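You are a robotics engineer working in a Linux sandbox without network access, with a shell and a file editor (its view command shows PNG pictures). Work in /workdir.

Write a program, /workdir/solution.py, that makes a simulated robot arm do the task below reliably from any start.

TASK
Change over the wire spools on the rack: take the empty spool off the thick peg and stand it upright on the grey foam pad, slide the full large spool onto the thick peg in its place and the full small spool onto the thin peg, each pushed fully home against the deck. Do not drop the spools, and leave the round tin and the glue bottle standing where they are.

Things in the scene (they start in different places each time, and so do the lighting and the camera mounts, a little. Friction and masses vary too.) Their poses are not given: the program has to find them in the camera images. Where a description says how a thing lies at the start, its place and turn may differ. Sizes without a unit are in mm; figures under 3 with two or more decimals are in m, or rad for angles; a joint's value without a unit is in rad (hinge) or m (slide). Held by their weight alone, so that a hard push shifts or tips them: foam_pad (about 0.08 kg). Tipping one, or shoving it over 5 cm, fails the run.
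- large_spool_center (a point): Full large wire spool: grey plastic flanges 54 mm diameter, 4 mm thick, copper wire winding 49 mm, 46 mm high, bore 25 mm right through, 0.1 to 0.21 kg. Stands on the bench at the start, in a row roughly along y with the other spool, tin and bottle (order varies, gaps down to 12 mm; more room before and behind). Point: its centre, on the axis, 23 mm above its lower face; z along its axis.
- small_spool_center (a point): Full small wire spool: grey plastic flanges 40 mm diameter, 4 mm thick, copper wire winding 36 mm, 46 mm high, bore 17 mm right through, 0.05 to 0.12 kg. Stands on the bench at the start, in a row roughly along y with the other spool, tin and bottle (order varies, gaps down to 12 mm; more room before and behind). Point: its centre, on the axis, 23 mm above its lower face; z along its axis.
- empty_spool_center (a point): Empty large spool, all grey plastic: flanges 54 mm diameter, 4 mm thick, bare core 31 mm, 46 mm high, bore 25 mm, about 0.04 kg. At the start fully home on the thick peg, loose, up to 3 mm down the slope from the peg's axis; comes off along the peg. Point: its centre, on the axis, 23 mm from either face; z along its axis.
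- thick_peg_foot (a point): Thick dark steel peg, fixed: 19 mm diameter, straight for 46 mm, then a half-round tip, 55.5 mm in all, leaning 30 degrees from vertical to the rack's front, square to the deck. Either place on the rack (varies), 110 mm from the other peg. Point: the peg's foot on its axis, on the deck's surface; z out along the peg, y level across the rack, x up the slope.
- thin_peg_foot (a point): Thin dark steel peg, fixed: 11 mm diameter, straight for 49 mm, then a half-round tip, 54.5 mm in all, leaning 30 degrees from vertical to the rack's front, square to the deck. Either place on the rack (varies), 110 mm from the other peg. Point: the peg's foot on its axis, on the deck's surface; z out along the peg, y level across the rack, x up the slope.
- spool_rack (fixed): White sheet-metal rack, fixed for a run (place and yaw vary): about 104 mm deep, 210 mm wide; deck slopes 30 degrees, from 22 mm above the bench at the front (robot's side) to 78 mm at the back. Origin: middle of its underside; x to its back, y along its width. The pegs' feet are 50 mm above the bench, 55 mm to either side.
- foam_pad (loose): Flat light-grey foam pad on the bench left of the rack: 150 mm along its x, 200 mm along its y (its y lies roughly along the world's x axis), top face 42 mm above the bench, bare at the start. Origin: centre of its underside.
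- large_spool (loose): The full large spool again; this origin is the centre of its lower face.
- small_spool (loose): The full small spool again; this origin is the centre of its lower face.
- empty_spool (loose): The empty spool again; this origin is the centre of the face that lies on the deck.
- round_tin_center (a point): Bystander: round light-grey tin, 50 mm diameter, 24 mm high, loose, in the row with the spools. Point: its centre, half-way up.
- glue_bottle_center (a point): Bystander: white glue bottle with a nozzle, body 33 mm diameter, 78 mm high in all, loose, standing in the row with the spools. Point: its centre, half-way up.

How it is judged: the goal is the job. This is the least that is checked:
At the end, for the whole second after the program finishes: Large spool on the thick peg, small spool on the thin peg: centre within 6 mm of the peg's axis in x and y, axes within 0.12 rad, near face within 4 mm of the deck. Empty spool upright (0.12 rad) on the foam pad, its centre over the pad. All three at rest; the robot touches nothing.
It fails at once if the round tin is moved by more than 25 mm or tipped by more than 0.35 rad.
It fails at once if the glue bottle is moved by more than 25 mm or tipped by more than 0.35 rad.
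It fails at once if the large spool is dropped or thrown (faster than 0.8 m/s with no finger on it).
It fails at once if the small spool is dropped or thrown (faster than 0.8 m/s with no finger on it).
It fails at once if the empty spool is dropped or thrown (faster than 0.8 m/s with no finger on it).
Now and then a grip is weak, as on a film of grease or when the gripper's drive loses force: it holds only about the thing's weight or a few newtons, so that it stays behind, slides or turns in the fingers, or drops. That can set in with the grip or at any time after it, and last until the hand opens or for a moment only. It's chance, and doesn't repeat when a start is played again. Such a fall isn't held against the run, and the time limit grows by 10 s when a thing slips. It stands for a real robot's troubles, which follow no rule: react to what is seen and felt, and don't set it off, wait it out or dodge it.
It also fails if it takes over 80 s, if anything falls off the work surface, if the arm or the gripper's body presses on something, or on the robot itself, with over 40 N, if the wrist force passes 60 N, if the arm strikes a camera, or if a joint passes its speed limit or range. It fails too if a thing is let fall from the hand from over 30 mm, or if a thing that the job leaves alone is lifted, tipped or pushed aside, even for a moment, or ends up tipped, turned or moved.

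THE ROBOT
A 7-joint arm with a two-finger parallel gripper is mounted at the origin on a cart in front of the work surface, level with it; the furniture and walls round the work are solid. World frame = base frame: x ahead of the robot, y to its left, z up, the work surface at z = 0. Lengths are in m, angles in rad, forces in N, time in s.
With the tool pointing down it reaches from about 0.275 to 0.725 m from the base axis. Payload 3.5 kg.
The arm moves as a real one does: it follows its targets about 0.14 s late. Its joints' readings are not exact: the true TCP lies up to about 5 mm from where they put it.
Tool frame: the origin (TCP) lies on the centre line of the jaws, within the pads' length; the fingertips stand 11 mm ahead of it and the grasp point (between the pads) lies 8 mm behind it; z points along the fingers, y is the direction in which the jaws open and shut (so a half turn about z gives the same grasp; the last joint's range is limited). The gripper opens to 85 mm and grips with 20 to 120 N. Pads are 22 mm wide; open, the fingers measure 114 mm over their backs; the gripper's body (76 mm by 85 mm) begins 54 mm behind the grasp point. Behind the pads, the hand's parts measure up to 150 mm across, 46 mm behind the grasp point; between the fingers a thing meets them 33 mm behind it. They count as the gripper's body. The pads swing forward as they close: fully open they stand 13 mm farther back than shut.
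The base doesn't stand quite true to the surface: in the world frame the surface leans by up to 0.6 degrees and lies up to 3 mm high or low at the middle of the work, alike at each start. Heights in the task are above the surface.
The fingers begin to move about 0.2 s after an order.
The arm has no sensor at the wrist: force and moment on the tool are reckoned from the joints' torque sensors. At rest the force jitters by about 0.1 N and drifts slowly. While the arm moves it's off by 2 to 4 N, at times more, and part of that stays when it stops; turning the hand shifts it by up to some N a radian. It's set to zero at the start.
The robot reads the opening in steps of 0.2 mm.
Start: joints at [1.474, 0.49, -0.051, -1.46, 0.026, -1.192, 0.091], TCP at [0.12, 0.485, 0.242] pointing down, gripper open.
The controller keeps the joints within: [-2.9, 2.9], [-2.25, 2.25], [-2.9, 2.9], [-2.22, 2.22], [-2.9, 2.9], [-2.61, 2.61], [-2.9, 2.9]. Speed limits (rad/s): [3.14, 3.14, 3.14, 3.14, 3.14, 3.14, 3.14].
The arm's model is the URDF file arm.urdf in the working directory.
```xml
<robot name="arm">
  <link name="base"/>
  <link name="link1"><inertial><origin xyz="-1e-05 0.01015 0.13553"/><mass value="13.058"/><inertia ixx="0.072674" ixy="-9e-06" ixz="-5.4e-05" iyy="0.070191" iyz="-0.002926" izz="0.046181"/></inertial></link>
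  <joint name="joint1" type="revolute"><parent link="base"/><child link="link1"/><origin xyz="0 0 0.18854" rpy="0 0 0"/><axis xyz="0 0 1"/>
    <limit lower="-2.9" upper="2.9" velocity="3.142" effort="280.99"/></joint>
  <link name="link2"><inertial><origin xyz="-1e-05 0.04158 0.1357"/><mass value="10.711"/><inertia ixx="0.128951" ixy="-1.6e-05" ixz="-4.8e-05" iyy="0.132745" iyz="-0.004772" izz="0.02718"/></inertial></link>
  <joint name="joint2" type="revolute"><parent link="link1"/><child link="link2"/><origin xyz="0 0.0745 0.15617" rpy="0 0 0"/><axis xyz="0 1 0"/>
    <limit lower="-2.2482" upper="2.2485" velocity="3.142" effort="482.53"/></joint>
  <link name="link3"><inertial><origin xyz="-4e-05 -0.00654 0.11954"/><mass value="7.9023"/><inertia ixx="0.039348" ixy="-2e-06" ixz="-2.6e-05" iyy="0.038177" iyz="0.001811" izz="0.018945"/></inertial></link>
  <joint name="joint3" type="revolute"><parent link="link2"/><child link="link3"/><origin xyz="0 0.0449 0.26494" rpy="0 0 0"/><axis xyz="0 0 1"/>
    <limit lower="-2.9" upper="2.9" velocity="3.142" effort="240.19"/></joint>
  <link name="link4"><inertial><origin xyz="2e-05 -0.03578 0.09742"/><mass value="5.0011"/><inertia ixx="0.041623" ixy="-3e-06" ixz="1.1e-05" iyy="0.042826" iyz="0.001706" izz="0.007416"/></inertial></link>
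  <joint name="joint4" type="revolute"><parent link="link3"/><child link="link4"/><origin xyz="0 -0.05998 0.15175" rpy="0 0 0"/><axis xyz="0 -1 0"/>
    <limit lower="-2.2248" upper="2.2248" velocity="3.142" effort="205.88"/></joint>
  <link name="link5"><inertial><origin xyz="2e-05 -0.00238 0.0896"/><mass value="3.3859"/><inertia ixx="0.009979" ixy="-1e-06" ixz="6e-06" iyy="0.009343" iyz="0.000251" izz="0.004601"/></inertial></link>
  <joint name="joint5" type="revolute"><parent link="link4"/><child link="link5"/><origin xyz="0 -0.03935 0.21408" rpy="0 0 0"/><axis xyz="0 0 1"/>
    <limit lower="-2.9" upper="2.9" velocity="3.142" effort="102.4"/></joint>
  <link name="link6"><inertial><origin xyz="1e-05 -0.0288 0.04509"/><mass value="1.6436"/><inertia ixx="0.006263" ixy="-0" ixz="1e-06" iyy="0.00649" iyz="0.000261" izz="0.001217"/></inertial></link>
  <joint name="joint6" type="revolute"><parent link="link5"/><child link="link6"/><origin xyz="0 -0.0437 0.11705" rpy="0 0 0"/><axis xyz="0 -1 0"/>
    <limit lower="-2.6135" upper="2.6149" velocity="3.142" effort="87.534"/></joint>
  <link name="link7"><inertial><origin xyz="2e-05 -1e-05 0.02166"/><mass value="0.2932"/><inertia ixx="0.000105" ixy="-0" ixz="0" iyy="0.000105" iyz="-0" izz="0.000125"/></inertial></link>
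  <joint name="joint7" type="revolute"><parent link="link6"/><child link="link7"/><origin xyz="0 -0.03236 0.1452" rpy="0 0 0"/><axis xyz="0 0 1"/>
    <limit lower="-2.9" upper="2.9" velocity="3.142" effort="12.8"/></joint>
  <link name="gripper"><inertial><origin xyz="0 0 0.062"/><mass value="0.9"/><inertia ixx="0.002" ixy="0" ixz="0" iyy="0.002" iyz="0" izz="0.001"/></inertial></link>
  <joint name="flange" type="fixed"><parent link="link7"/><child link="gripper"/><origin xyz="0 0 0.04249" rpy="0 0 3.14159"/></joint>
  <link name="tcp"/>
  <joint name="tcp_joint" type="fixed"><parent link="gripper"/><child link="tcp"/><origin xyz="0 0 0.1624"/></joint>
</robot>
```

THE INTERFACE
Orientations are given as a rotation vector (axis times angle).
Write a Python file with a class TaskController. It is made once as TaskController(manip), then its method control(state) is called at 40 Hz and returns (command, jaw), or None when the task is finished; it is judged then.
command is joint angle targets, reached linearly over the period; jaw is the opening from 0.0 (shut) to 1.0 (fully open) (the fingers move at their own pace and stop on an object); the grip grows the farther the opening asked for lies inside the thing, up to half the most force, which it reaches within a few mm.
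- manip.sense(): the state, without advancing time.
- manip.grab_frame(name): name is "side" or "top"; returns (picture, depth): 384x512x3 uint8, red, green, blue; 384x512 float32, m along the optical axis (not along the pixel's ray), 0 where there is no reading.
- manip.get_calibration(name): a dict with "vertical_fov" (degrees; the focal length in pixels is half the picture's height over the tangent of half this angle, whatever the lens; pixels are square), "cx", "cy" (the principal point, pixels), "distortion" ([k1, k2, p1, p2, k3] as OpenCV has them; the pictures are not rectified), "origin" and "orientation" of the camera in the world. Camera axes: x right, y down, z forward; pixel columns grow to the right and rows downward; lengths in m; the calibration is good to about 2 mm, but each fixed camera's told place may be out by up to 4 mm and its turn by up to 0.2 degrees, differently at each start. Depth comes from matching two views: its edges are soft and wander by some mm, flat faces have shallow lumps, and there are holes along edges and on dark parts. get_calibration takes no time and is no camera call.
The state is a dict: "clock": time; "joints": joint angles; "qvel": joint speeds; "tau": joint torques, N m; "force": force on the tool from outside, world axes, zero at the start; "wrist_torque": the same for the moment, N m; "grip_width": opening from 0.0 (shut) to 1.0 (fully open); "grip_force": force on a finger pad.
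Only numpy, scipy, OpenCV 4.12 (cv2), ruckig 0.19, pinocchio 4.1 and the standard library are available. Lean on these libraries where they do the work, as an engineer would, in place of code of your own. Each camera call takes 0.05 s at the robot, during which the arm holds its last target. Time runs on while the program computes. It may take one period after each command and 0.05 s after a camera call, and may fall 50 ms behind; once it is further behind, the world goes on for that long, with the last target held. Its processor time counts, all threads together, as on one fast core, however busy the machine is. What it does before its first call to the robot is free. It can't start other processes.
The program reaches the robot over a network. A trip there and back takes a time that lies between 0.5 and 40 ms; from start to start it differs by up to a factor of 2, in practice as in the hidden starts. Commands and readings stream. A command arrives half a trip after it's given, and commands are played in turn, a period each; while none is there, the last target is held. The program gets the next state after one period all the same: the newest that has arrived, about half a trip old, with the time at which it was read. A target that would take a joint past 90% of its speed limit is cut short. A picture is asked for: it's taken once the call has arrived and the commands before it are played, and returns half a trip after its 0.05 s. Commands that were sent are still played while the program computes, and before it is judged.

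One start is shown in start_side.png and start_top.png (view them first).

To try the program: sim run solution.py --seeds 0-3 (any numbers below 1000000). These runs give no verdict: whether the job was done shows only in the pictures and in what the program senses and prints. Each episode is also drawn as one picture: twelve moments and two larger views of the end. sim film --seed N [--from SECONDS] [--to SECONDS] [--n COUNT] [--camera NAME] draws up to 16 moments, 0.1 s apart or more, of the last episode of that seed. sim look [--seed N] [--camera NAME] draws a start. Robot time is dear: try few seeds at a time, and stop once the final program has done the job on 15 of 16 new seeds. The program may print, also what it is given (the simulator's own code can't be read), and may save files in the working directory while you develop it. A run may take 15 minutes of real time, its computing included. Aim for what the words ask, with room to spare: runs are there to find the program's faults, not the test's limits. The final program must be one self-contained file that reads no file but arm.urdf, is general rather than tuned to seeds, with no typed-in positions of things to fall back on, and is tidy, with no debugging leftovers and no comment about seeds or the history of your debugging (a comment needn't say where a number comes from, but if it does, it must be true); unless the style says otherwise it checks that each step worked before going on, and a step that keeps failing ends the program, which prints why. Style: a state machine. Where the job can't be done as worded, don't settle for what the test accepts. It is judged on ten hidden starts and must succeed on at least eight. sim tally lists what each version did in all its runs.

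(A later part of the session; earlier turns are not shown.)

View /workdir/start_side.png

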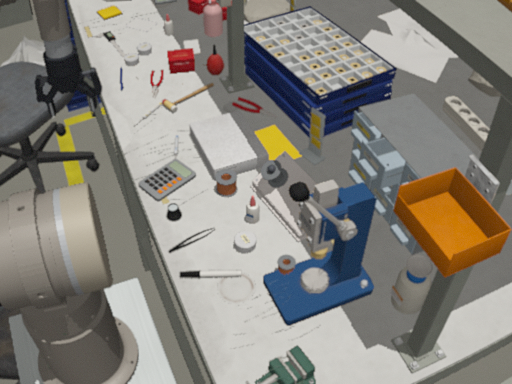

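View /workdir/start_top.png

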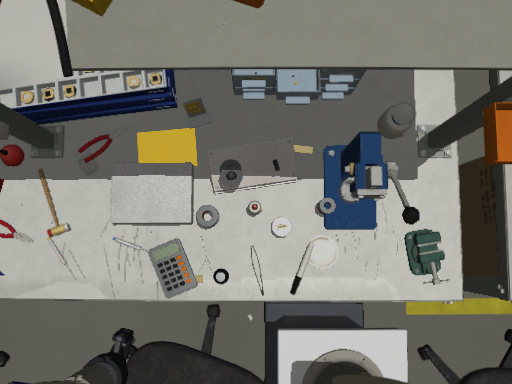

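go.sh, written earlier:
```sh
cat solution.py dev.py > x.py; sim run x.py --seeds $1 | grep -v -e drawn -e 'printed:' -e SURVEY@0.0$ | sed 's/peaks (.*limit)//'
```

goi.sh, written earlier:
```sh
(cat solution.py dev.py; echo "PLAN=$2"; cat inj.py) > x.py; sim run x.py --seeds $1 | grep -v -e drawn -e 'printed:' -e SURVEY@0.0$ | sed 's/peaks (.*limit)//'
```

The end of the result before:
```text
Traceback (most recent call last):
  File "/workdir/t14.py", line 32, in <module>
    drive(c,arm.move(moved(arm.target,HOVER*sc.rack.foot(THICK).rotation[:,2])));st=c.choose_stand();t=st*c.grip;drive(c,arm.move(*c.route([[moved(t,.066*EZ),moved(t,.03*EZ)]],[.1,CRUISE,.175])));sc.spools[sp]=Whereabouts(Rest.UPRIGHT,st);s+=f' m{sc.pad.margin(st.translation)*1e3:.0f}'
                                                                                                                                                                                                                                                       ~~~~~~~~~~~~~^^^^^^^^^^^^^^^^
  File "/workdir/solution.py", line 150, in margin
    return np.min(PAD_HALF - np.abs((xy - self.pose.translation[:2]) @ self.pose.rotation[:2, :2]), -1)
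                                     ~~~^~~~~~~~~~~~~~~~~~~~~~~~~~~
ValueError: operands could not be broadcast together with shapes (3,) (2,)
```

```bash
cd /workdir && cat solution.py
```

```bash
cd /workdir && cat t14.py; cat go.sh; cat dev.py; cat ends.py; cat clr.py; cat goi.sh
```

```text
"""Change over the wire spools on the rack.

A state machine (TaskController) repeats: look, choose a spool, grip it, carry it, put it in
its place, check. Things are found with the top camera. A full spool is sighted in the hand in
front of its peg, so that the errors of camera and arm cancel, and is then pushed home by feel.
"""
from dataclasses import dataclass
from enum import Enum, auto
from functools import cached_property
from itertools import product

import cv2
import numpy as np
import pinocchio as pin
from scipy import ndimage

cv2.setNumThreads(1)

MM = 1e-3
DT = 0.025
EX, EY, EZ = np.eye(3)


class Failure(Exception):
    """The job cannot go on; the message says why."""


class Setback(Exception):
    """A step did not work, but may if tried afresh."""


# ------------------------------------------------------------------ geometry

def rot(axis, angle):
    return pin.exp3(axis * angle)


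def unit(v):
    return v / np.linalg.norm(v)


def moved(pose, shift):
    return pin.SE3(pose.rotation, pose.translation + shift)


def along(pose, distance):
    """The pose moved along its own z axis."""
    return moved(pose, distance * pose.rotation[:, 2])


def turned(pose, axis, angle):
    """The pose turned about one of its own axes."""
    return pin.SE3(pose.rotation @ rot(axis, angle), pose.translation)


def standing(point, yaw=0.0):
    return pin.SE3(rot(EZ, yaw), np.array(point, float))


def placed(pose, points):
    return points @ pose.rotation.T + pose.translation


def ring(radius, z, n=48):
    a = np.linspace(0, 2 * np.pi, n, endpoint=False)
    return np.c_[radius * np.cos(a), radius * np.sin(a), np.full(n, z)]


# ---------------------------------------------------------------- the things

@dataclass(frozen=True)
class Peg:
    name: str
    radius: float
    length: float


@dataclass(frozen=True)
class Spool:
    """Its frame: origin in the centre of the lower face, z up the axis."""
    name: str
    radius: float       # of the flanges
    core: float         # radius between the flanges
    bore: float
    peg: Peg


THICK = Peg("thick peg", 9.5 * MM, 55.5 * MM)
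THIN = Peg("thin peg", 5.5 * MM, 54.5 * MM)
EMPTY = Spool("empty spool", 27 * MM, 15.5 * MM, 12.5 * MM, THICK)
LARGE = Spool("large spool", 27 * MM, 24.5 * MM, 12.5 * MM, THICK)
SMALL = Spool("small spool", 20 * MM, 18 * MM, 8.5 * MM, THIN)
SPOOLS = (EMPTY, LARGE, SMALL)      # in the order of the job
HEIGHT, FLANGE = 46 * MM, 4 * MM
SAG = 2.5 * MM          # how far down the slope a loose spool usually sits from its peg's axis
SLOPE = np.radians(30)
RACK_HALF = np.array([52, 105]) * MM
PEG_HEIGHT, PEG_SIDE = 50 * MM, 55 * MM
PAD_HALF, PAD_HEIGHT = np.array([75, 100]) * MM, 42 * MM
BOTTLE_RADIUS, BOTTLE_HEIGHT = 16.5 * MM, 78 * MM


class Rest(Enum):
    UPRIGHT = auto()
    ON_PEG = auto()
    LYING = auto()


@dataclass
class Whereabouts:
    rest: Rest
    pose: pin.SE3

    @property
    def centre(self):
        return self.pose.act(HEIGHT / 2 * EZ)


@dataclass
class Rack:
    centre: np.ndarray
    yaw: float
    thick_side: int     # +1 if the thick peg is on the rack's left

    def foot(self, peg):
        """Frame at the peg's foot: x up the slope, y across the rack, z out along the peg."""
        frame = rot(EZ, self.yaw) @ rot(EY, -SLOPE)
        side = self.thick_side if peg is THICK else -self.thick_side
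        return pin.SE3(frame, np.r_[self.centre, PEG_HEIGHT] + side * PEG_SIDE * frame[:, 1])

    def seat(self, peg):
        """Pose of a spool that rests at home on the peg."""
        foot = self.foot(peg)
        return moved(foot, -SAG * foot.rotation[:, 0])

    def through(self, thick, thin):
        """The rack with its pegs' feet at these points, or None if they are not its pegs."""
        across = (thick - thin) * self.thick_side
        if abs(np.linalg.norm(across) - 2 * PEG_SIDE) > 4 * MM:
            return None
        return Rack((thick + thin)[:2] / 2, np.arctan2(-across[0], across[1]), self.thick_side)


@dataclass
class Pad:
    pose: pin.SE3       # centre of the top face

    def margin(self, xy):
        """How far inside the pad's edges places lie."""
        return np.min(PAD_HALF - np.abs((xy - self.pose.translation[:2]) @ self.pose.rotation[:2, :2]), -1)


# -------------------------------------------------------------------- vision
# Everything is reckoned in the bench frame: the world frame, levelled on the bench.

CELL = 2.5 * MM
MAP_LOW, MAP_SHAPE = np.array([0.2, -0.3]), (232, 400)      # the bench within the arm's reach
MAP_TOP = 0.42
MAP_XY = MAP_LOW + CELL * np.moveaxis(np.indices(MAP_SHAPE), 0, -1)


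def disc(point, radius):
    """The map's cells round a point."""
    return np.hypot(MAP_XY[..., 0] - point[0], MAP_XY[..., 1] - point[1]) < radius


def cell_of(points):
    cells = np.round((points[..., :2] - MAP_LOW) / CELL).astype(int)
    return tuple(np.moveaxis(np.clip(cells, 0, np.array(MAP_SHAPE) - 1), -1, 0))


def template_grid(half, yaw=0.0):
    """Coordinates, in a frame turned by yaw, of the cells of a square template."""
    axis = CELL * np.arange(-round(half / CELL), round(half / CELL) + 1)
    x, y = np.meshgrid(axis, axis, indexing="ij")
    return x * np.cos(yaw) + y * np.sin(yaw), y * np.cos(yaw) - x * np.sin(yaw)


def misfit_map(height, shape, weight, stride=1):
    """RMS difference between a height map and a template centred on each of its cells."""
    shape = cv2.GaussianBlur(np.float32(shape), (0, 0), 1.7)
    height, shape, weight = (np.float32(a[::stride, ::stride]) for a in (height, shape, weight))
    weight = weight / weight.sum()
    square = cv2.filter2D(height ** 2, -1, weight) - 2 * cv2.filter2D(height, -1, weight * shape)
    return np.sqrt(np.maximum(square + np.sum(weight * shape ** 2), 0))


def best_match(height, shape, weight):
    """Misfit and place of the best match of a large template."""
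    misfit = misfit_map(height, shape, weight, stride=2)
    cell = np.unravel_index(np.argmin(misfit), misfit.shape)
    return float(misfit[cell]), MAP_XY[::2, ::2][cell]


def fill(image, known):
    """The image with its holes filled from the nearest known values."""
    return image[tuple(ndimage.distance_transform_edt(~known, return_distances=False, return_indices=True))]


def ring_mean(image, inner, outer):
    """For each cell of a map, the mean over a ring round it."""
    r = np.hypot(*template_grid(outer))
    weight = np.float32((r >= inner) & (r <= outer))
    return cv2.filter2D(np.float32(image), -1, weight / weight.sum())


def peaks(score, least, count):
    """Places of the highest local maxima of a map."""
    found = (score == ndimage.maximum_filter(score, 9)) & (score > least)
    return MAP_XY[found][np.argsort(-score[found])[:count]]


def redness(shade):
    return shade[..., 0] - shade[..., 1]


# Kinds of edge, as functions of the change in log colour from inside an outline to outside it.
def any_edge(change):
    return np.abs(change).mean(-1)


def dark_inside(change):
    return change.mean(-1)


def copper_outside(change):
    return redness(change)


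def copper_inside(change):
    return -redness(change)


class Camera:
    def __init__(self, calibration):
        focal = 192 / np.tan(np.radians(calibration["vertical_fov"]) / 2)
        self.K = np.array([[focal, 0, calibration["cx"]], [0, focal, calibration["cy"]], [0, 0, 1]])
        self.distortion = np.array(calibration["distortion"], float)
        self.pose = pin.SE3(pin.exp3(np.array(calibration["orientation"], float)),
                            np.array(calibration["origin"], float))
        self.rays = self.unproject(np.dstack(np.meshgrid(np.arange(512.0), np.arange(384.0))))

    def unproject(self, pixels):
        xy = cv2.undistortPoints(pixels.reshape(-1, 1, 2), self.K, self.distortion).reshape(pixels.shape)
        return np.concatenate([xy, np.ones_like(xy[..., :1])], -1)

    def project(self, points):
        local = placed(self.pose.inverse(), np.reshape(points, (-1, 3)))
        pixels = cv2.projectPoints(local, np.zeros(3), np.zeros(3), self.K, self.distortion)[0]
        return pixels.reshape(np.shape(points)[:-1] + (2,))

    def displacement(self, point, pixel_shift, normal):
        """The move of a point, square to the normal, that shifts its image by so much."""
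        ray = self.pose.rotation @ self.unproject(self.project(point) + pixel_shift)
        offset = point - self.pose.translation
        return ray * (offset @ normal) / (ray @ normal) - offset

    def cloud(self, depth):
        seen = depth > 0
        return placed(self.pose, self.rays[seen] * depth[seen, None])

    def level(self, depth):
        """Fit the bench's plane, move the camera into the bench frame and return that frame."""
        half = np.r_[CELL * np.array(MAP_SHAPE) / 2, 25 * MM]
        middle = np.r_[MAP_LOW + half[:2], 0]
        points = self.cloud(depth)[::3] - middle
        points = points[np.all(np.abs(points) < half, 1)]
        if len(points) < 2000:
            raise Failure("the top camera does not show the bench")
        A = np.c_[points[:, :2], np.ones(len(points))]
        plane = np.array([0, 0, np.median(points[:, 2])])
        for band in np.array([10, 6, 4, 3, 3]) * MM:
            near = np.abs(points[:, 2] - A @ plane) < band
            plane = np.linalg.lstsq(A[near], points[near, 2], rcond=None)[0]
        lean = pin.exp3(np.array([plane[1], -plane[0], 0]))
        bench = pin.SE3(lean, middle - lean @ middle)
        self.pose = bench.actInv(moved(self.pose, -plane[2] * EZ))
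        return bench


def merge_frames(frames):
    """Mean picture and mean depth; a pixel needs a reading in half the frames."""
    depths = np.array([depth for _, depth in frames])
    count = (depths > 0).sum(0)
    depth = np.where(2 * count >= len(frames), depths.sum(0) / np.maximum(count, 1), 0)
    return np.mean([picture for picture, _ in frames], 0, dtype=np.float32), depth


class View:
    """A look through the top camera: heights find things roughly, edges in the picture exactly."""

    def __init__(self, camera, picture, depth):
        self.camera, self.depth, self.plan_views = camera, depth, {}
        self.shade = cv2.GaussianBlur(np.log(picture + 12), (0, 0), 0.5)

    @cached_property
    def points(self):
        """The points seen on and over the mapped bench, below the shelf."""
        points = self.camera.cloud(self.depth)
        low, high = np.r_[MAP_XY[0, 0], -0.02], np.r_[MAP_XY[-1, -1], MAP_TOP]
        return points[np.all((points > low) & (points < high), 1)]

    @cached_property
    def height(self):
        """Height map, cut off above the things of the job."""
        index = np.ravel_multi_index(cell_of(self.points), MAP_SHAPE)
        total, count = (
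            cv2.GaussianBlur(np.bincount(index, w, np.prod(MAP_SHAPE)).reshape(MAP_SHAPE), (0, 0), 0.6)
            for w in (np.minimum(self.points[:, 2], 0.12), np.ones(len(index))))
        return fill(np.float32(total / np.maximum(count, 1e-6)), count > 0.1)

    def sample(self, pixels):
        flat = np.float32(pixels).reshape(len(pixels), -1, 2)
        return cv2.remap(self.shade, flat, None, cv2.INTER_LINEAR).reshape(pixels.shape[:-1] + (3,))

    def outline(self, points):
        """Evenly spaced pixels on the convex outline of the points, and the outward normals."""
        hull = np.float64(cv2.convexHull(np.float32(self.camera.project(points)))[:, 0])
        hull = np.r_[hull, hull[:1]]
        length = np.r_[0, np.cumsum(np.linalg.norm(np.diff(hull, axis=0), axis=1))]
        steps = np.linspace(0, length[-1], int(length[-1]) + 8, endpoint=False)
        pixels = np.c_[np.interp(steps, length, hull[:, 0]), np.interp(steps, length, hull[:, 1])]
        tangent = np.roll(pixels, -1, 0) - np.roll(pixels, 1, 0)
        normals = tangent[:, ::-1] * [1, -1] / np.linalg.norm(tangent, axis=1, keepdims=True)
        return pixels, normals * np.sign(np.sum(normals * (pixels - pixels.mean(0))))

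    def slide(self, pixels, normals, edge, reach):
        """The shift, of at most `reach` pixels each way, that lays an outline on edges, and their strength."""
        shift = np.zeros(2)
        for span, step in ((reach, 0.5), (0.5, 0.1)):
            axis = np.arange(-span, span + step / 2, step)
            shifts = shift + np.dstack(np.meshgrid(axis, axis)).reshape(-1, 2)
            at = pixels + shifts[:, None]
            response = edge(self.sample(at + 0.6 * normals) - self.sample(at - 0.6 * normals))
            strength = np.sqrt(np.maximum(response, 0) + 0.01).mean(1)
            shift = shifts[np.argmax(strength)]
        return shift, strength.max() ** 2 - 0.01

    def snap(self, pose, shapes, edge, reach, far_side=False):
        """The move in the pose's xy plane that lays shapes, given in its frame, on edges, and their strength.

        With far_side, only the arc that the hand leaves in view is used.
        """
        outlines = [self.outline(placed(pose, shape)) for shape in shapes]
        pixels, normals = (np.concatenate(part) for part in zip(*outlines))
        if far_side:
            foot, head, ahead = self.camera.project(placed(pose, HEIGHT * np.array([0 * EZ, EZ, EX])))
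            keep = normals @ unit(unit(foot - head) + unit(ahead - foot)) > np.cos(1.0)
            pixels, normals = pixels[keep], normals[keep]
        shift, strength = self.slide(pixels, normals, edge, reach)
        anchor = pose.act(np.concatenate(shapes).mean(0))
        return self.camera.displacement(anchor, shift, pose.rotation[:, 2]), strength

    def find_peg(self, foot, peg, reach):
        cap = [ring(peg.radius * np.cos(a), peg.length - peg.radius * (1 - np.sin(a)))
               for a in np.linspace(0, 1.5, 6)]
        shape = np.concatenate(cap + [ring(peg.radius, 0)])
        return foot.translation + self.snap(foot, [shape], dark_inside, reach)[0]

    def find_outline(self, pose, spool, reach, far_side=False):
        """Where a spool stands out dark against the deck."""
        shape = np.r_[ring(spool.radius, 0), ring(spool.radius, HEIGHT)]
        shift, strength = self.snap(pose, [shape], dark_inside, reach, far_side)
        return moved(pose, shift), strength

    def find_rack(self):
        """The rack, and the pose of the empty spool on it."""
        fits = []
        for yaw, side in product(np.radians(np.arange(-32, 33, 4)), (1, -1)):
            x, y = template_grid(0.13, yaw)
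            deck = (np.abs(x) < RACK_HALF[0]) & (np.abs(y) < RACK_HALF[1])
            front = (x > -RACK_HALF[0] - 12 * MM) & (x < 20 * MM) & (np.abs(y) < RACK_HALF[1] + 12 * MM)
            top = np.hypot((x + HEIGHT * np.sin(SLOPE)) / np.cos(SLOPE), y - side * PEG_SIDE) < EMPTY.radius
            shape = deck * (PEG_HEIGHT + x * np.tan(SLOPE)) + top * HEIGHT / np.cos(SLOPE)
            fits.append(best_match(self.height, shape, front) + (yaw, side))
        misfit, *place = min(fits, key=lambda fit: fit[0])
        if misfit > 16 * MM:
            raise Setback("the rack with the empty spool is not in view")
< truncated lines 379-983 >
        """A pose on a peg, turned about the peg in several ways, each with its cost."""
        points = hand_points(self.open_width)
        for roll in (0, 0.45, 0.9):
            frame = turned(pose, EZ, roll)
            yield self.crowding_at(frame * grip, HOVER * pose.rotation[:, 2], points) + 0.8 * roll, frame

    def grips_on_peg(self, pose):
        for lean in (0, 0.22, MAX_PEG_LEAN):
            grip = flange_grip(lean, DEEP if self.spool is EMPTY else SHALLOW)
            for cost, frame in self.rolls(pose, grip):
                yield cost + 3 * lean, frame, grip

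    def grips_upright(self, pose):
        """Grips from above. The hand may lean to clear what stands by the spool or by its peg."""
        rack = self.scene.rack
        slight = product((0, 0.13, 0.26, MAX_PEG_LEAN), (DEEP, SHALLOW))
        for lean, depth in [*slight, (0.6, SHALLOW), (0.8, SHALLOW)]:
            grip = flange_grip(lean, depth)
            cost = 2 * lean + 0.5 * (depth == SHALLOW)
            if self.spool is not EMPTY:     # a steep lean takes a second grip before the peg
                rolls = self.rolls(rack.foot(self.spool.peg), grip)
                cost += min(roll_cost for roll_cost, _ in rolls) if lean <= MAX_PEG_LEAN else 5
            for yaw in np.radians(np.arange(-90, 181, 15)):
                yield cost + 0.05 * abs(yaw - rack.yaw), standing(pose.translation, yaw), grip

    def grips_lying(self, pose):
        """Slantwise by either flange, so that the hand can slant the other way to stand the spool up."""
        ends = (pose, turned(along(pose, HEIGHT), EX, np.pi))
        for end, lean, flip in product(ends, np.radians([45, 55, 65, 75, 85]), (0, np.pi)):
            yield 4 * lean, end, turned(flange_grip(lean, self.spool.radius - 22 * MM), EZ, flip)

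    def choose_grip(self, where):
        """The spool's frame, turned to suit the jaws, and the grip that leaves the hand most room."""
        grips = {Rest.ON_PEG: self.grips_on_peg, Rest.UPRIGHT: self.grips_upright, Rest.LYING: self.grips_lying}
        points, options = hand_points(self.open_width), []
        for cost, frame, grip in grips[where.rest](where.pose):
            tool = frame * grip
            cost += self.crowding_at(tool, -0.09 * tool.rotation[:, 2], points)
            options.append((cost, [along(tool, -0.09), tool], (frame, grip)))
        return self.first_reachable(options)

    def choose_sighting(self):
        """The tool's pose for showing the spool to the camera: slanting like the peg, before it or beside it."""
        ahead = turned(along(self.foot, HOVER), EY, -lean_of(self.grip)) * self.grip
        across, points = rot(EZ, self.scene.rack.yaw)[:, 1], self.body()
        return min((moved(ahead, step * PEG_SIDE * across) for step in (0, 1, -1, 2, -2)),
                   key=lambda tool: self.obstacles.crowding([tool], points)
                   + 10 * np.linalg.norm(tool.translation - ahead.translation))

    def choose_stand(self):
        """Where to stand the held spool: the empty one on the pad, a full one on free bench near by."""
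        here, pad = self.held_pose, self.scene.pad
        heading = np.arctan2(-here.rotation[0, 1], here.rotation[1, 1])
        if self.spool is EMPTY:
            # Turned a quarter, it shows the error across the rack's slope when it is seen again.
            floor, heading = PAD_HEIGHT, heading + np.pi / 2
            centre = pad.pose.translation[:2] - 20 * MM * unit(pad.pose.translation[:2])
            spots = [centre + offset for offset in product((0, -0.02, 0.02), (0, -0.04, 0.04))]
            spots = [xy for xy in spots if pad.margin(xy) > 40 * MM]
        else:
            floor, centre = 0.0, self.gripped_at.translation[:2]
            reach = np.linalg.norm(MAP_XY, axis=-1)
            free = self.obstacles.room > self.spool.radius + 15 * MM
            free &= (reach > 0.4) & (reach < 0.62) & (MAP_XY[..., 0] > LOOKOUT.translation[0] + 0.16)
            spots = MAP_XY[::10, ::10][free[::10, ::10]]
            spots = sorted(spots, key=lambda xy: np.linalg.norm(xy - centre))[:25]
        # To spare the hand a flat slant, the spool may land on its rim and rock upright.
        tilt = np.clip(lean_of(self.grip) - 1.0, 0, 0.3)
        points, options = hand_points(self.open_width), []
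        for xy, turn in product(spots, np.radians(np.arange(-180, 180, 30))):
            stand = turned(standing(np.r_[xy, floor + self.spool.radius * np.sin(tilt)], heading + turn), EY, -tilt)
            tool = stand * self.grip
            cost = self.crowding_at(tool, 0.08 * EZ, points) + 5 * np.linalg.norm(xy - centre) + 0.2 * abs(turn)
            options.append((cost, [moved(tool, (CRUISE + 0.04 - tool.translation[2]) * EZ), tool], stand))
        return self.first_reachable(options)

    # -- states

    def survey(self):
        """Find the bench and everything on it."""
        picture, depth = self.frames(6)
        self.camera = Camera(self.calibration)
        self.arm.bench = self.camera.level(depth)
        self.scene = Scene(View(self.camera, picture, depth))
        yield from self.arm.step()
        return State.CHOOSE

    def choose(self):
        """Take up the first spool that is not in its place."""
        yield from self.arm.step()
        to_do = [spool for spool in SPOOLS if not self.scene.is_done(spool)]
        if not to_do:
            return State.DONE
        self.spool, self.missed = to_do[0], False
        self.obstacles = self.scene.obstacles(without=self.spool)
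        return State.APPROACH

    def approach(self):
        """Bring the open jaws round the spool."""
        frame, self.grip = self.choose_grip(self.scene.spools[self.spool])
        self.gripped_at = tool = frame * self.grip
        self.arm.opening = self.open_width
        above = along(tool, -max(0.06, (CRUISE - tool.translation[2]) / -tool.rotation[2, 2]))
        yield from self.arm.move(*self.route([[above, tool]], [CRUISE, CRUISE + 0.04]), settle=0.05)
        return State.CLOSE

    def close(self):
        arm, rest = self.arm, self.scene.spools[self.spool].rest
        yield from arm.close(2 * self.spool.radius)
        if arm.grip_is_weak:
            return State.PUT_BACK
        if rest is Rest.ON_PEG:
            self.foot = self.held_pose
            yield from arm.move(along(arm.actual, -2 * MM), settle=0.1)     # ease off the deck
            return State.PULL_OFF if self.spool is EMPTY else State.PUSH_HOME
        if self.spool is EMPTY or lean_of(self.grip) > MAX_PEG_LEAN + 0.01:
            return State.SET_DOWN
        return State.PRESENT

    def pull_off(self):
        """Draw the empty spool off along its peg."""
        arm, felt = self.arm, self.held_pose
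        seen, strength = self.view().find_outline(felt, self.spool, 4, far_side=True)
        across, out = felt.rotation[:, 1], felt.rotation[:, 2]
        if strength > 0.1 and lean_of(self.grip) < 0.1:     # a leaning hand hides the spool
            error = across * ((seen.translation - felt.translation) @ across)
            arm.recalibrate(error)
            self.gripped_at = moved(self.gripped_at, error)
        _, stopped = yield from arm.feel(out, HOVER, lambda gone: min(0.025 + 2 * max(gone, 0), 0.07),
                                         stop_force=25, guided=HOVER,
                                         unless=lambda gone: arm.grip_is_weak and gone < 35 * MM)
        return State.PUT_BACK if stopped else State.SET_DOWN

    def set_down(self):
        """Stand the spool upright, feeling for what is under it, and let go."""
        arm, stand = self.arm, self.choose_stand()
        tool = stand * self.grip
        ending = [moved(tool, max(0.05, CRUISE - tool.translation[2]) * EZ), moved(tool, 30 * MM * EZ)]
        yield from arm.move(*self.route([ending], [0.1, CRUISE, CRUISE + 0.04]), settle=0.2)
        _, landed = yield from arm.feel(-EZ, 39 * MM, lambda gone: CREEP, stop_force=5)
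        if not landed and not arm.grip_is_weak:
            self.note_setback("the spool was not felt to land")
        self.left_at = self.held_pose
        self.scene.spools[self.spool] = Whereabouts(Rest.UPRIGHT, stand)
        yield from arm.open(self.open_width)
        yield from arm.move(moved(arm.target, 45 * MM * EZ))
        return State.LOOK

    def present(self):
        """Carry a full spool to the front of its peg, no higher than it must go."""
        arm, rack = self.arm, self.scene.rack
        self.foot = self.first_reachable([(cost, [along(foot, HOVER) * self.grip], foot)
                                          for cost, foot in self.rolls(rack.foot(self.spool.peg), self.grip)])
        self.sighting = self.choose_sighting()
        endings = [[moved(self.sighting, rot(EZ, rack.yaw) @ np.array(offset) * MM), self.sighting]
                   for offset in ((-45, 0, 0), (-40, 35, 0), (-10, 30, 25))]
        heights = arm.target.translation[2] + np.array([30, 70, 100, 125]) * MM

        def weak_while_lifting():
            return arm.grip_is_weak and np.linalg.norm((arm.actual.translation
                                                        - self.gripped_at.translation)[:2]) < 15 * MM

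        arrived = yield from arm.move(*self.route(endings, heights), settle=0.3, unless=weak_while_lifting)
        return State.ALIGN if arrived else State.PUT_BACK

    def align(self):
        """See how the spool sits in the hand, and line it up with the peg."""
        felt = self.held_pose
        seen, turn = self.view().find_winding(felt, self.spool) or (None, np.inf)
        if abs(turn) > 0.3:
            self.note_setback("the spool has turned in the fingers")
            return State.SET_DOWN
        if abs(turn) < 0.07:    # within the error of the sighting
            seen = along(turned(along(seen, HEIGHT / 2), EY, -turn), -HEIGHT / 2)
        jaws = felt.rotation[:, 1]
        self.arm.recalibrate(jaws * ((seen.translation - felt.translation) @ jaws))
        self.grip = seen.actInv(self.arm.actual)
        yield from self.arm.move(along(self.foot, HOVER - 3 * MM) * self.grip, settle=0.15)
        return State.PUSH_HOME

    def push_home(self):
        """Slide the spool down the peg until the deck stops it."""
        arm = self.arm
        gap = self.foot.actInv(arm.target * self.grip.inverse()).translation[2]
        gone, stopped = yield from arm.feel(-self.foot.rotation[:, 2], gap + 9 * MM,
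                                            lambda gone: CREEP if gone < gap - 6 * MM else CREEP / 2,
                                            stop_force=9, guided=gap - 12 * MM)
        short = gap - gone
        if stopped and short < 6 * MM:
            self.scene.pushed_home.add(self.spool)
            return State.RELEASE
        self.note_setback(f"the spool stopped {short / MM:.0f} mm short of the deck" if stopped
                          else "the spool was not felt to meet the deck")
        if short < 30 * MM:     # well on the peg: it gets another push with a fresh grip
            return State.RELEASE
        yield from arm.move(moved(arm.target, (HOVER - short) * self.foot.rotation[:, 2]))
        if self.missed:
            return State.SET_DOWN
        self.missed = True
        yield from arm.move(self.sighting, settle=0.3)
        return State.ALIGN

    def release(self):
        """Let go of a spool on its peg, draw back and see that it stays."""
        arm, seat = self.arm, self.scene.rack.seat(self.spool.peg)
        self.scene.spools[self.spool] = Whereabouts(Rest.ON_PEG, seat)
        yield from arm.open(self.open_width)
        yield from arm.move(moved(arm.target, HOVER * seat.rotation[:, 2]))
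        if all(map(self.scene.is_done, SPOOLS)):
            return State.LOOK
        yield from arm.wait(0.1)
        where = self.scene.confirm(self.view(), self.spool)
        if where is None:
            return State.LOOK
        self.scene.spools[self.spool] = where
        return State.CHOOSE

    def look(self):
        """Get out of the camera's way and see where the spools are."""
        arm, scene = self.arm, self.scene
        if np.linalg.norm(arm.target.translation - LOOKOUT.translation) > 0.01:
            heights = [CRUISE + 0.01, CRUISE + 0.04]
            try:
                route = self.route([[LOOKOUT]], heights)
            except Setback:     # a slanting hand has to right itself first
                over = np.r_[0.5 * unit(arm.target.translation[:2]), CRUISE + 0.04]
                route = self.route([[standing(over, yaw) * pin.SE3(FLIP, np.zeros(3)), LOOKOUT]
                                    for yaw in (0.5, -1.0, 2.0)], heights)
            yield from arm.move(*route, settle=0.1)
        for _ in range(8):
            before = scene.spools
            scene.update(self.view(4))
            if all(spool in before and np.linalg.norm(where.centre - before[spool].centre) < 3 * MM
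                   for spool, where in scene.spools.items() if where.rest is Rest.LYING):
                break
            yield from arm.wait(0.3)
        else:
            raise Setback("a fallen spool keeps rolling")
        if self.left_at is not None:
            jaws, where = self.left_at.rotation[:, 1], scene.spools[self.spool]
            error = where.pose.translation - self.left_at.translation
            if where.rest is not Rest.UPRIGHT:
                self.note_setback("the spool did not stay upright")
            elif np.linalg.norm(error[:2]) < 20 * MM:
                arm.recalibrate(jaws * (error @ jaws))
            self.left_at = None
        return State.CHOOSE

    def put_back(self):
        """The grip is weak or the spool sticks: lower it to where it was and take hold afresh."""
        arm = self.arm
        self.note_setback("the grip is weak" if arm.grip_is_weak else "the spool could not be taken up")
        back = self.gripped_at.translation - arm.target.translation
        where = self.scene.spools[self.spool]
        if where.rest is Rest.ON_PEG:
            back = where.pose.rotation[:, 2] * (back @ where.pose.rotation[:, 2])
        distance = np.linalg.norm(back)
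        if distance > 3 * MM:
            yield from arm.feel(unit(back), distance, lambda gone: CREEP, stop_force=5)
            yield from arm.wait(0.1)
        yield from arm.open(self.open_width)
        if distance > 8 * MM:
            return State.RECOVER
        yield from arm.move(self.gripped_at)
        return State.CLOSE

    def recover(self):
        """Get the hand free after a setback, without letting anything fall."""
        arm = self.arm
        self.left_at = None
        yield from arm.wait(0.1)
        if arm.held_width and np.linalg.norm(arm.target.translation - self.gripped_at.translation) > 25 * MM:
            return State.SET_DOWN
        yield from arm.open(self.open_width)
        if arm.target.translation[2] < CRUISE:
            yield from arm.move(along(arm.target, -50 * MM))
        return State.LOOK
```

```text
from solution import *
import pickle,glob,re
np.set_printoptions(precision=3,suppress=True)
seeds={i:s for s,i in re.findall(r'seed (\d+): ran.*?printed:\s+(\w+)',open('capout.txt').read(),re.S)}
def drive(c,g):
    for _ in g: c.arm.state['joints']=c.arm.q
o=[]
for f in sorted(glob.glob('data/n*.pkl'),key=lambda f:seeds[f[6:10]]):
    d=pickle.load(open(f,'rb'))
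    class M:
        i=0
        def get_calibration(s,n): return d['top_cal']
        def grab_frame(s,n): s.i+=1;return d['top'][s.i%6]
    c=TaskController(M());s=seeds[f[6:10]]
    if c.control(d['st']) is None: print(s,'FAIL');continue
    sc=c.scene;arm=c.arm;v=c.view(6);b=v.find_bottle();im=np.mean([x[0] for x in d['top']],0)
    im=cv2.resize((255*(im[...,::-1]/255)**.6).astype(np.uint8),None,fx=1.5,fy=1.5)
    for sp,col in ((EMPTY,(0,255,0)),(LARGE,(0,0,255)),(SMALL,(255,0,0))):
        cv2.polylines(im,[np.int32((c.camera.project(placed(sc.spools[sp].pose,ring(sp.radius,HEIGHT)))+.5)*1.5)],True,col)
    if b is not None: cv2.circle(im,tuple(np.int32((c.camera.project(np.r_[b,.07])+.5)*1.5)),10,(255,0,255))
    cv2.circle(im,tuple(np.int32((c.camera.project(sc.pad.pose.translation)+.5)*1.5)),3,(0,0,0))
    u=np.int32(c.camera.project(np.array([.51,.25,.04]))*1.5);im=im[u[1]-125:u[1]+125,u[0]-200:u[0]+180].copy();cv2.putText(im,s,(3,15),0,.5,(0,0,255));o.append(im)
    r0=c.route
    def route(*a):
        global s
        r=r0(*a);s+=f' {c.obstacles.crowding(trajectory(arm.target,r,.06),c.body()):.1f}';return r
    c.route=route;arm.state['grip_force']=60
    try:
      for sp in SPOOLS:
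        c.spool=sp;c.obstacles=sc.obstacles(sp);s+=' | '+sp.name[0];drive(c,c.approach());s+=f' [y{np.degrees(np.arctan2(-c.gripped_at.rotation[0,1],c.gripped_at.rotation[1,1]))%360-180:.0f} l{np.degrees(lean_of(c.grip)):.0f}]';arm.held_width=2*sp.radius;arm.opening=2*sp.radius-.01
        if sp is EMPTY:
            drive(c,arm.move(moved(arm.target,HOVER*sc.rack.foot(THICK).rotation[:,2])));st=c.choose_stand();t=st*c.grip;drive(c,arm.move(*c.route([[moved(t,.066*EZ),moved(t,.03*EZ)]],[.1,CRUISE,.175])));sc.spools[sp]=Whereabouts(Rest.UPRIGHT,st);s+=f' m{sc.pad.margin(st.translation)*1e3:.0f}'
            arm.held_width=None;drive(c,arm.move(LOOKOUT))
        elif lean_of(c.grip)>.45: st=c.choose_stand();t=st*c.grip;drive(c,arm.move(*c.route([[moved(t,.09*EZ),moved(t,.03*EZ)]],[.1,CRUISE,.175])));s+=f' regrip {st.translation}';arm.held_width=None;drive(c,arm.move(LOOKOUT));sc.spools[sp]=Whereabouts(Rest.ON_PEG,sc.rack.seat(sp.peg))
        else:
            drive(c,c.present());s+=f' in {c.crowding_at(c.foot*c.grip,HOVER*c.foot.rotation[:,2],hand_points(c.open_width)):.1f}';arm.held_width=None;sc.spools[sp]=Whereabouts(Rest.ON_PEG,sc.rack.seat(sp.peg));drive(c,arm.move(along(c.foot,HOVER)*c.grip))
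    except Setback as e: s+=f' FAIL {e}'
    if re.search(r'FAIL| l[1-9]| [1-9]\d*\.\d',s): print(s,'' if b is not None else 'NOBOTTLE')
cv2.imwrite('v1.png',np.vstack([np.hstack(o[i:i+5]) for i in range(0,len(o)-4,5)]))
cat solution.py dev.py > x.py; sim run x.py --seeds $1 | grep -v -e drawn -e 'printed:' -e SURVEY@0.0$ | sed 's/peaks (.*limit)//'

# ---- development logging, appended to a copy of the solution
import pickle, zlib
_Base = TaskController
class TaskController(_Base):
    def __init__(s, m):
        super().__init__(m); s.log=[]; s.pics=[]; s.prev=None
        s.id='%04x'%(zlib.crc32(np.array(s.calibration['origin']).tobytes())&0xffff); import os; s.id+='_%d'%sum(n.startswith(s.id) for n in os.listdir('logs')); print('id',s.id); s.line=''; s.f=open(f'logs/{s.id}.pkl','wb',buffering=0); s.f.write(pickle.dumps(('cal',s.calibration)))
        feel=s.arm.feel; rec=s.arm.recalibrate
        def f2(*a,**k):
            r=yield from feel(*a,**k); s.line+=f" <gone {r[0]*1e3:.1f}/{a[1]*1e3:.0f} {r[1]}>"; return r
        def r2(e): s.line+=f" <recal {(e*1e3).round(1)}>"; rec(e)
        s.arm.feel=f2; s.arm.recalibrate=r2
        fw=View.find_winding
        def fw2(v,pose,sp):
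            r=fw(v,pose,sp)
            if s.state in (State.ALIGN,State.RELEASE): s.line+=" <seen None>" if r is None else f" <seen {(pose.actInv(r[0].translation)*1e3).round(1)} {np.degrees(r[1]):.1f}deg>"
            return r
        View.find_winding=fw2
    def choose_grip(s,w):
        f,g=super().choose_grip(w); s.line+=f" <{s.spool.name} {w.rest.name} {f.translation.round(3)} yaw {np.degrees(np.arctan2(-f.rotation[0,1],f.rotation[1,1])):.0f} lean {np.degrees(lean_of(g)):.0f} z {g.translation[2]*1e3:.0f}>"; return f,g
    def choose_sighting(s):
        f=super().choose_sighting(); p=s.scene.rack.foot(s.spool.peg); s.line+=f" <roll {np.degrees(np.linalg.norm(pin.log3(p.rotation.T@s.foot.rotation))):.0f} side {p.actInv((f*s.grip.inverse()).translation)[1]*1e3:.0f}>"; return f
    def choose_stand(s):
        f=super().choose_stand(); s.line+=f" <stand {f.translation.round(3)} {np.degrees(pin.log3(f.rotation)[2]):.0f}>"; return f
    def frames(s,n):
        r=super().frames(n)
        s.put('pic',dict(state=s.state.name,t=s.arm.state['clock'],pic=r[0].astype(np.float16),dep=r[1].astype(np.float32),tool=s.arm.actual.homogeneous,grip=None if s.grip is None else s.grip.homogeneous,spool=s.spool and s.spool.name)); return r
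    def save(s):
        print(s.line); s.line=''
    def put(s,k,v): s.f.write(pickle.dumps((k,v)))
    def control(s, st):
        try: r=super().control(st)
        except Exception:
            s.save(); raise
        if s.state!=s.prev:
            if s.state in (State.CHOOSE,State.RECOVER): s.save()
            s.line+=f" {s.state.name}@{st['clock']:.1f}"; s.prev=s.state
        P=s.arm.actual
        s.put('log',dict(st,tag=s.state.name,p=P.translation.copy(),R=P.rotation.copy(),c=s.arm.target.translation.copy(),jaw=s.arm.opening/JAW_SPAN,qc=s.arm.q.copy()))
        if r is None: s.save()
        return r
import sys,glob,os,cv2,numpy as np
o=[]
for s in sys.argv[1:]:
    f=max(glob.glob(f'pics/film_*_{s}.png'),key=os.path.getmtime);im=cv2.imread(f)[675:]
    a=np.hstack([im[110:300,130:440],im[140:330,810:990]]);a=(255*(a/255)**.7).astype(np.uint8);a=cv2.resize(a,None,fx=2,fy=2,interpolation=cv2.INTER_CUBIC);cv2.putText(a,s,(5,25),0,.9,(0,0,255),2);o.append(a)
if len(o)%2:o.append(o[0]*0)
cv2.imwrite('v2.png',np.vstack([np.hstack(o[i:i+2]) for i in range(0,len(o),2)]))
import sys,glob,os
from solution import *
from lg import load
from scipy.spatial import cKDTree
for i in sys.argv[1:]:
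    d=load(i);c=Camera(d['cal'][0]);p=d['pic'][0];c.level(p['dep']);v=View(c,np.float32(p['pic']),p['dep']);sc=Scene(v)
    P=v.points;press=cKDTree(P[(P[:,2]>.11)&(P[:,1]<.05)&(P[:,0]<.62)]);b=v.find_bottle()
    bot=cKDTree(np.concatenate([ring(.0165 if z<.06 else .006,z)+[b[0],b[1],0] for z in np.arange(0,.079,.003)]))
    r={}
    for l in d['log'][::2]:
        T=pin.SE3(l['R'],l['p']);H=placed(T,hand_points(l['grip_width']*.085))
        if l['grip_force']>5 and l['tag'] in('PRESENT','ALIGN','SET_DOWN','PULL_OFF'): H=np.r_[H,placed(T*flange_grip(0,DEEP).inverse(),spool_points(LARGE if l['grip_width']>.53 else SMALL))]
        for n,t in (('press',press),('bottle',bot)):
            r[n]=min(r.get(n,(9,)),(t.query(H)[0].min(),l['tag'],l['clock']))
    weak=[round(l['clock'],1) for a,l in zip(d['log'],d['log'][1:]) if a['grip_force']>40>=l['grip_force'] and l['jaw']<l['grip_width']]
    print(i,{k:f'{v[0]*1e3:.0f} {v[1]} {v[2]:.1f}' for k,v in r.items()},'weak',weak)
(cat solution.py dev.py; echo "PLAN=$2"; cat inj.py) > x.py; sim run x.py --seeds $1 | grep -v -e drawn -e 'printed:' -e SURVEY@0.0$ | sed 's/peaks (.*limit)//'
```

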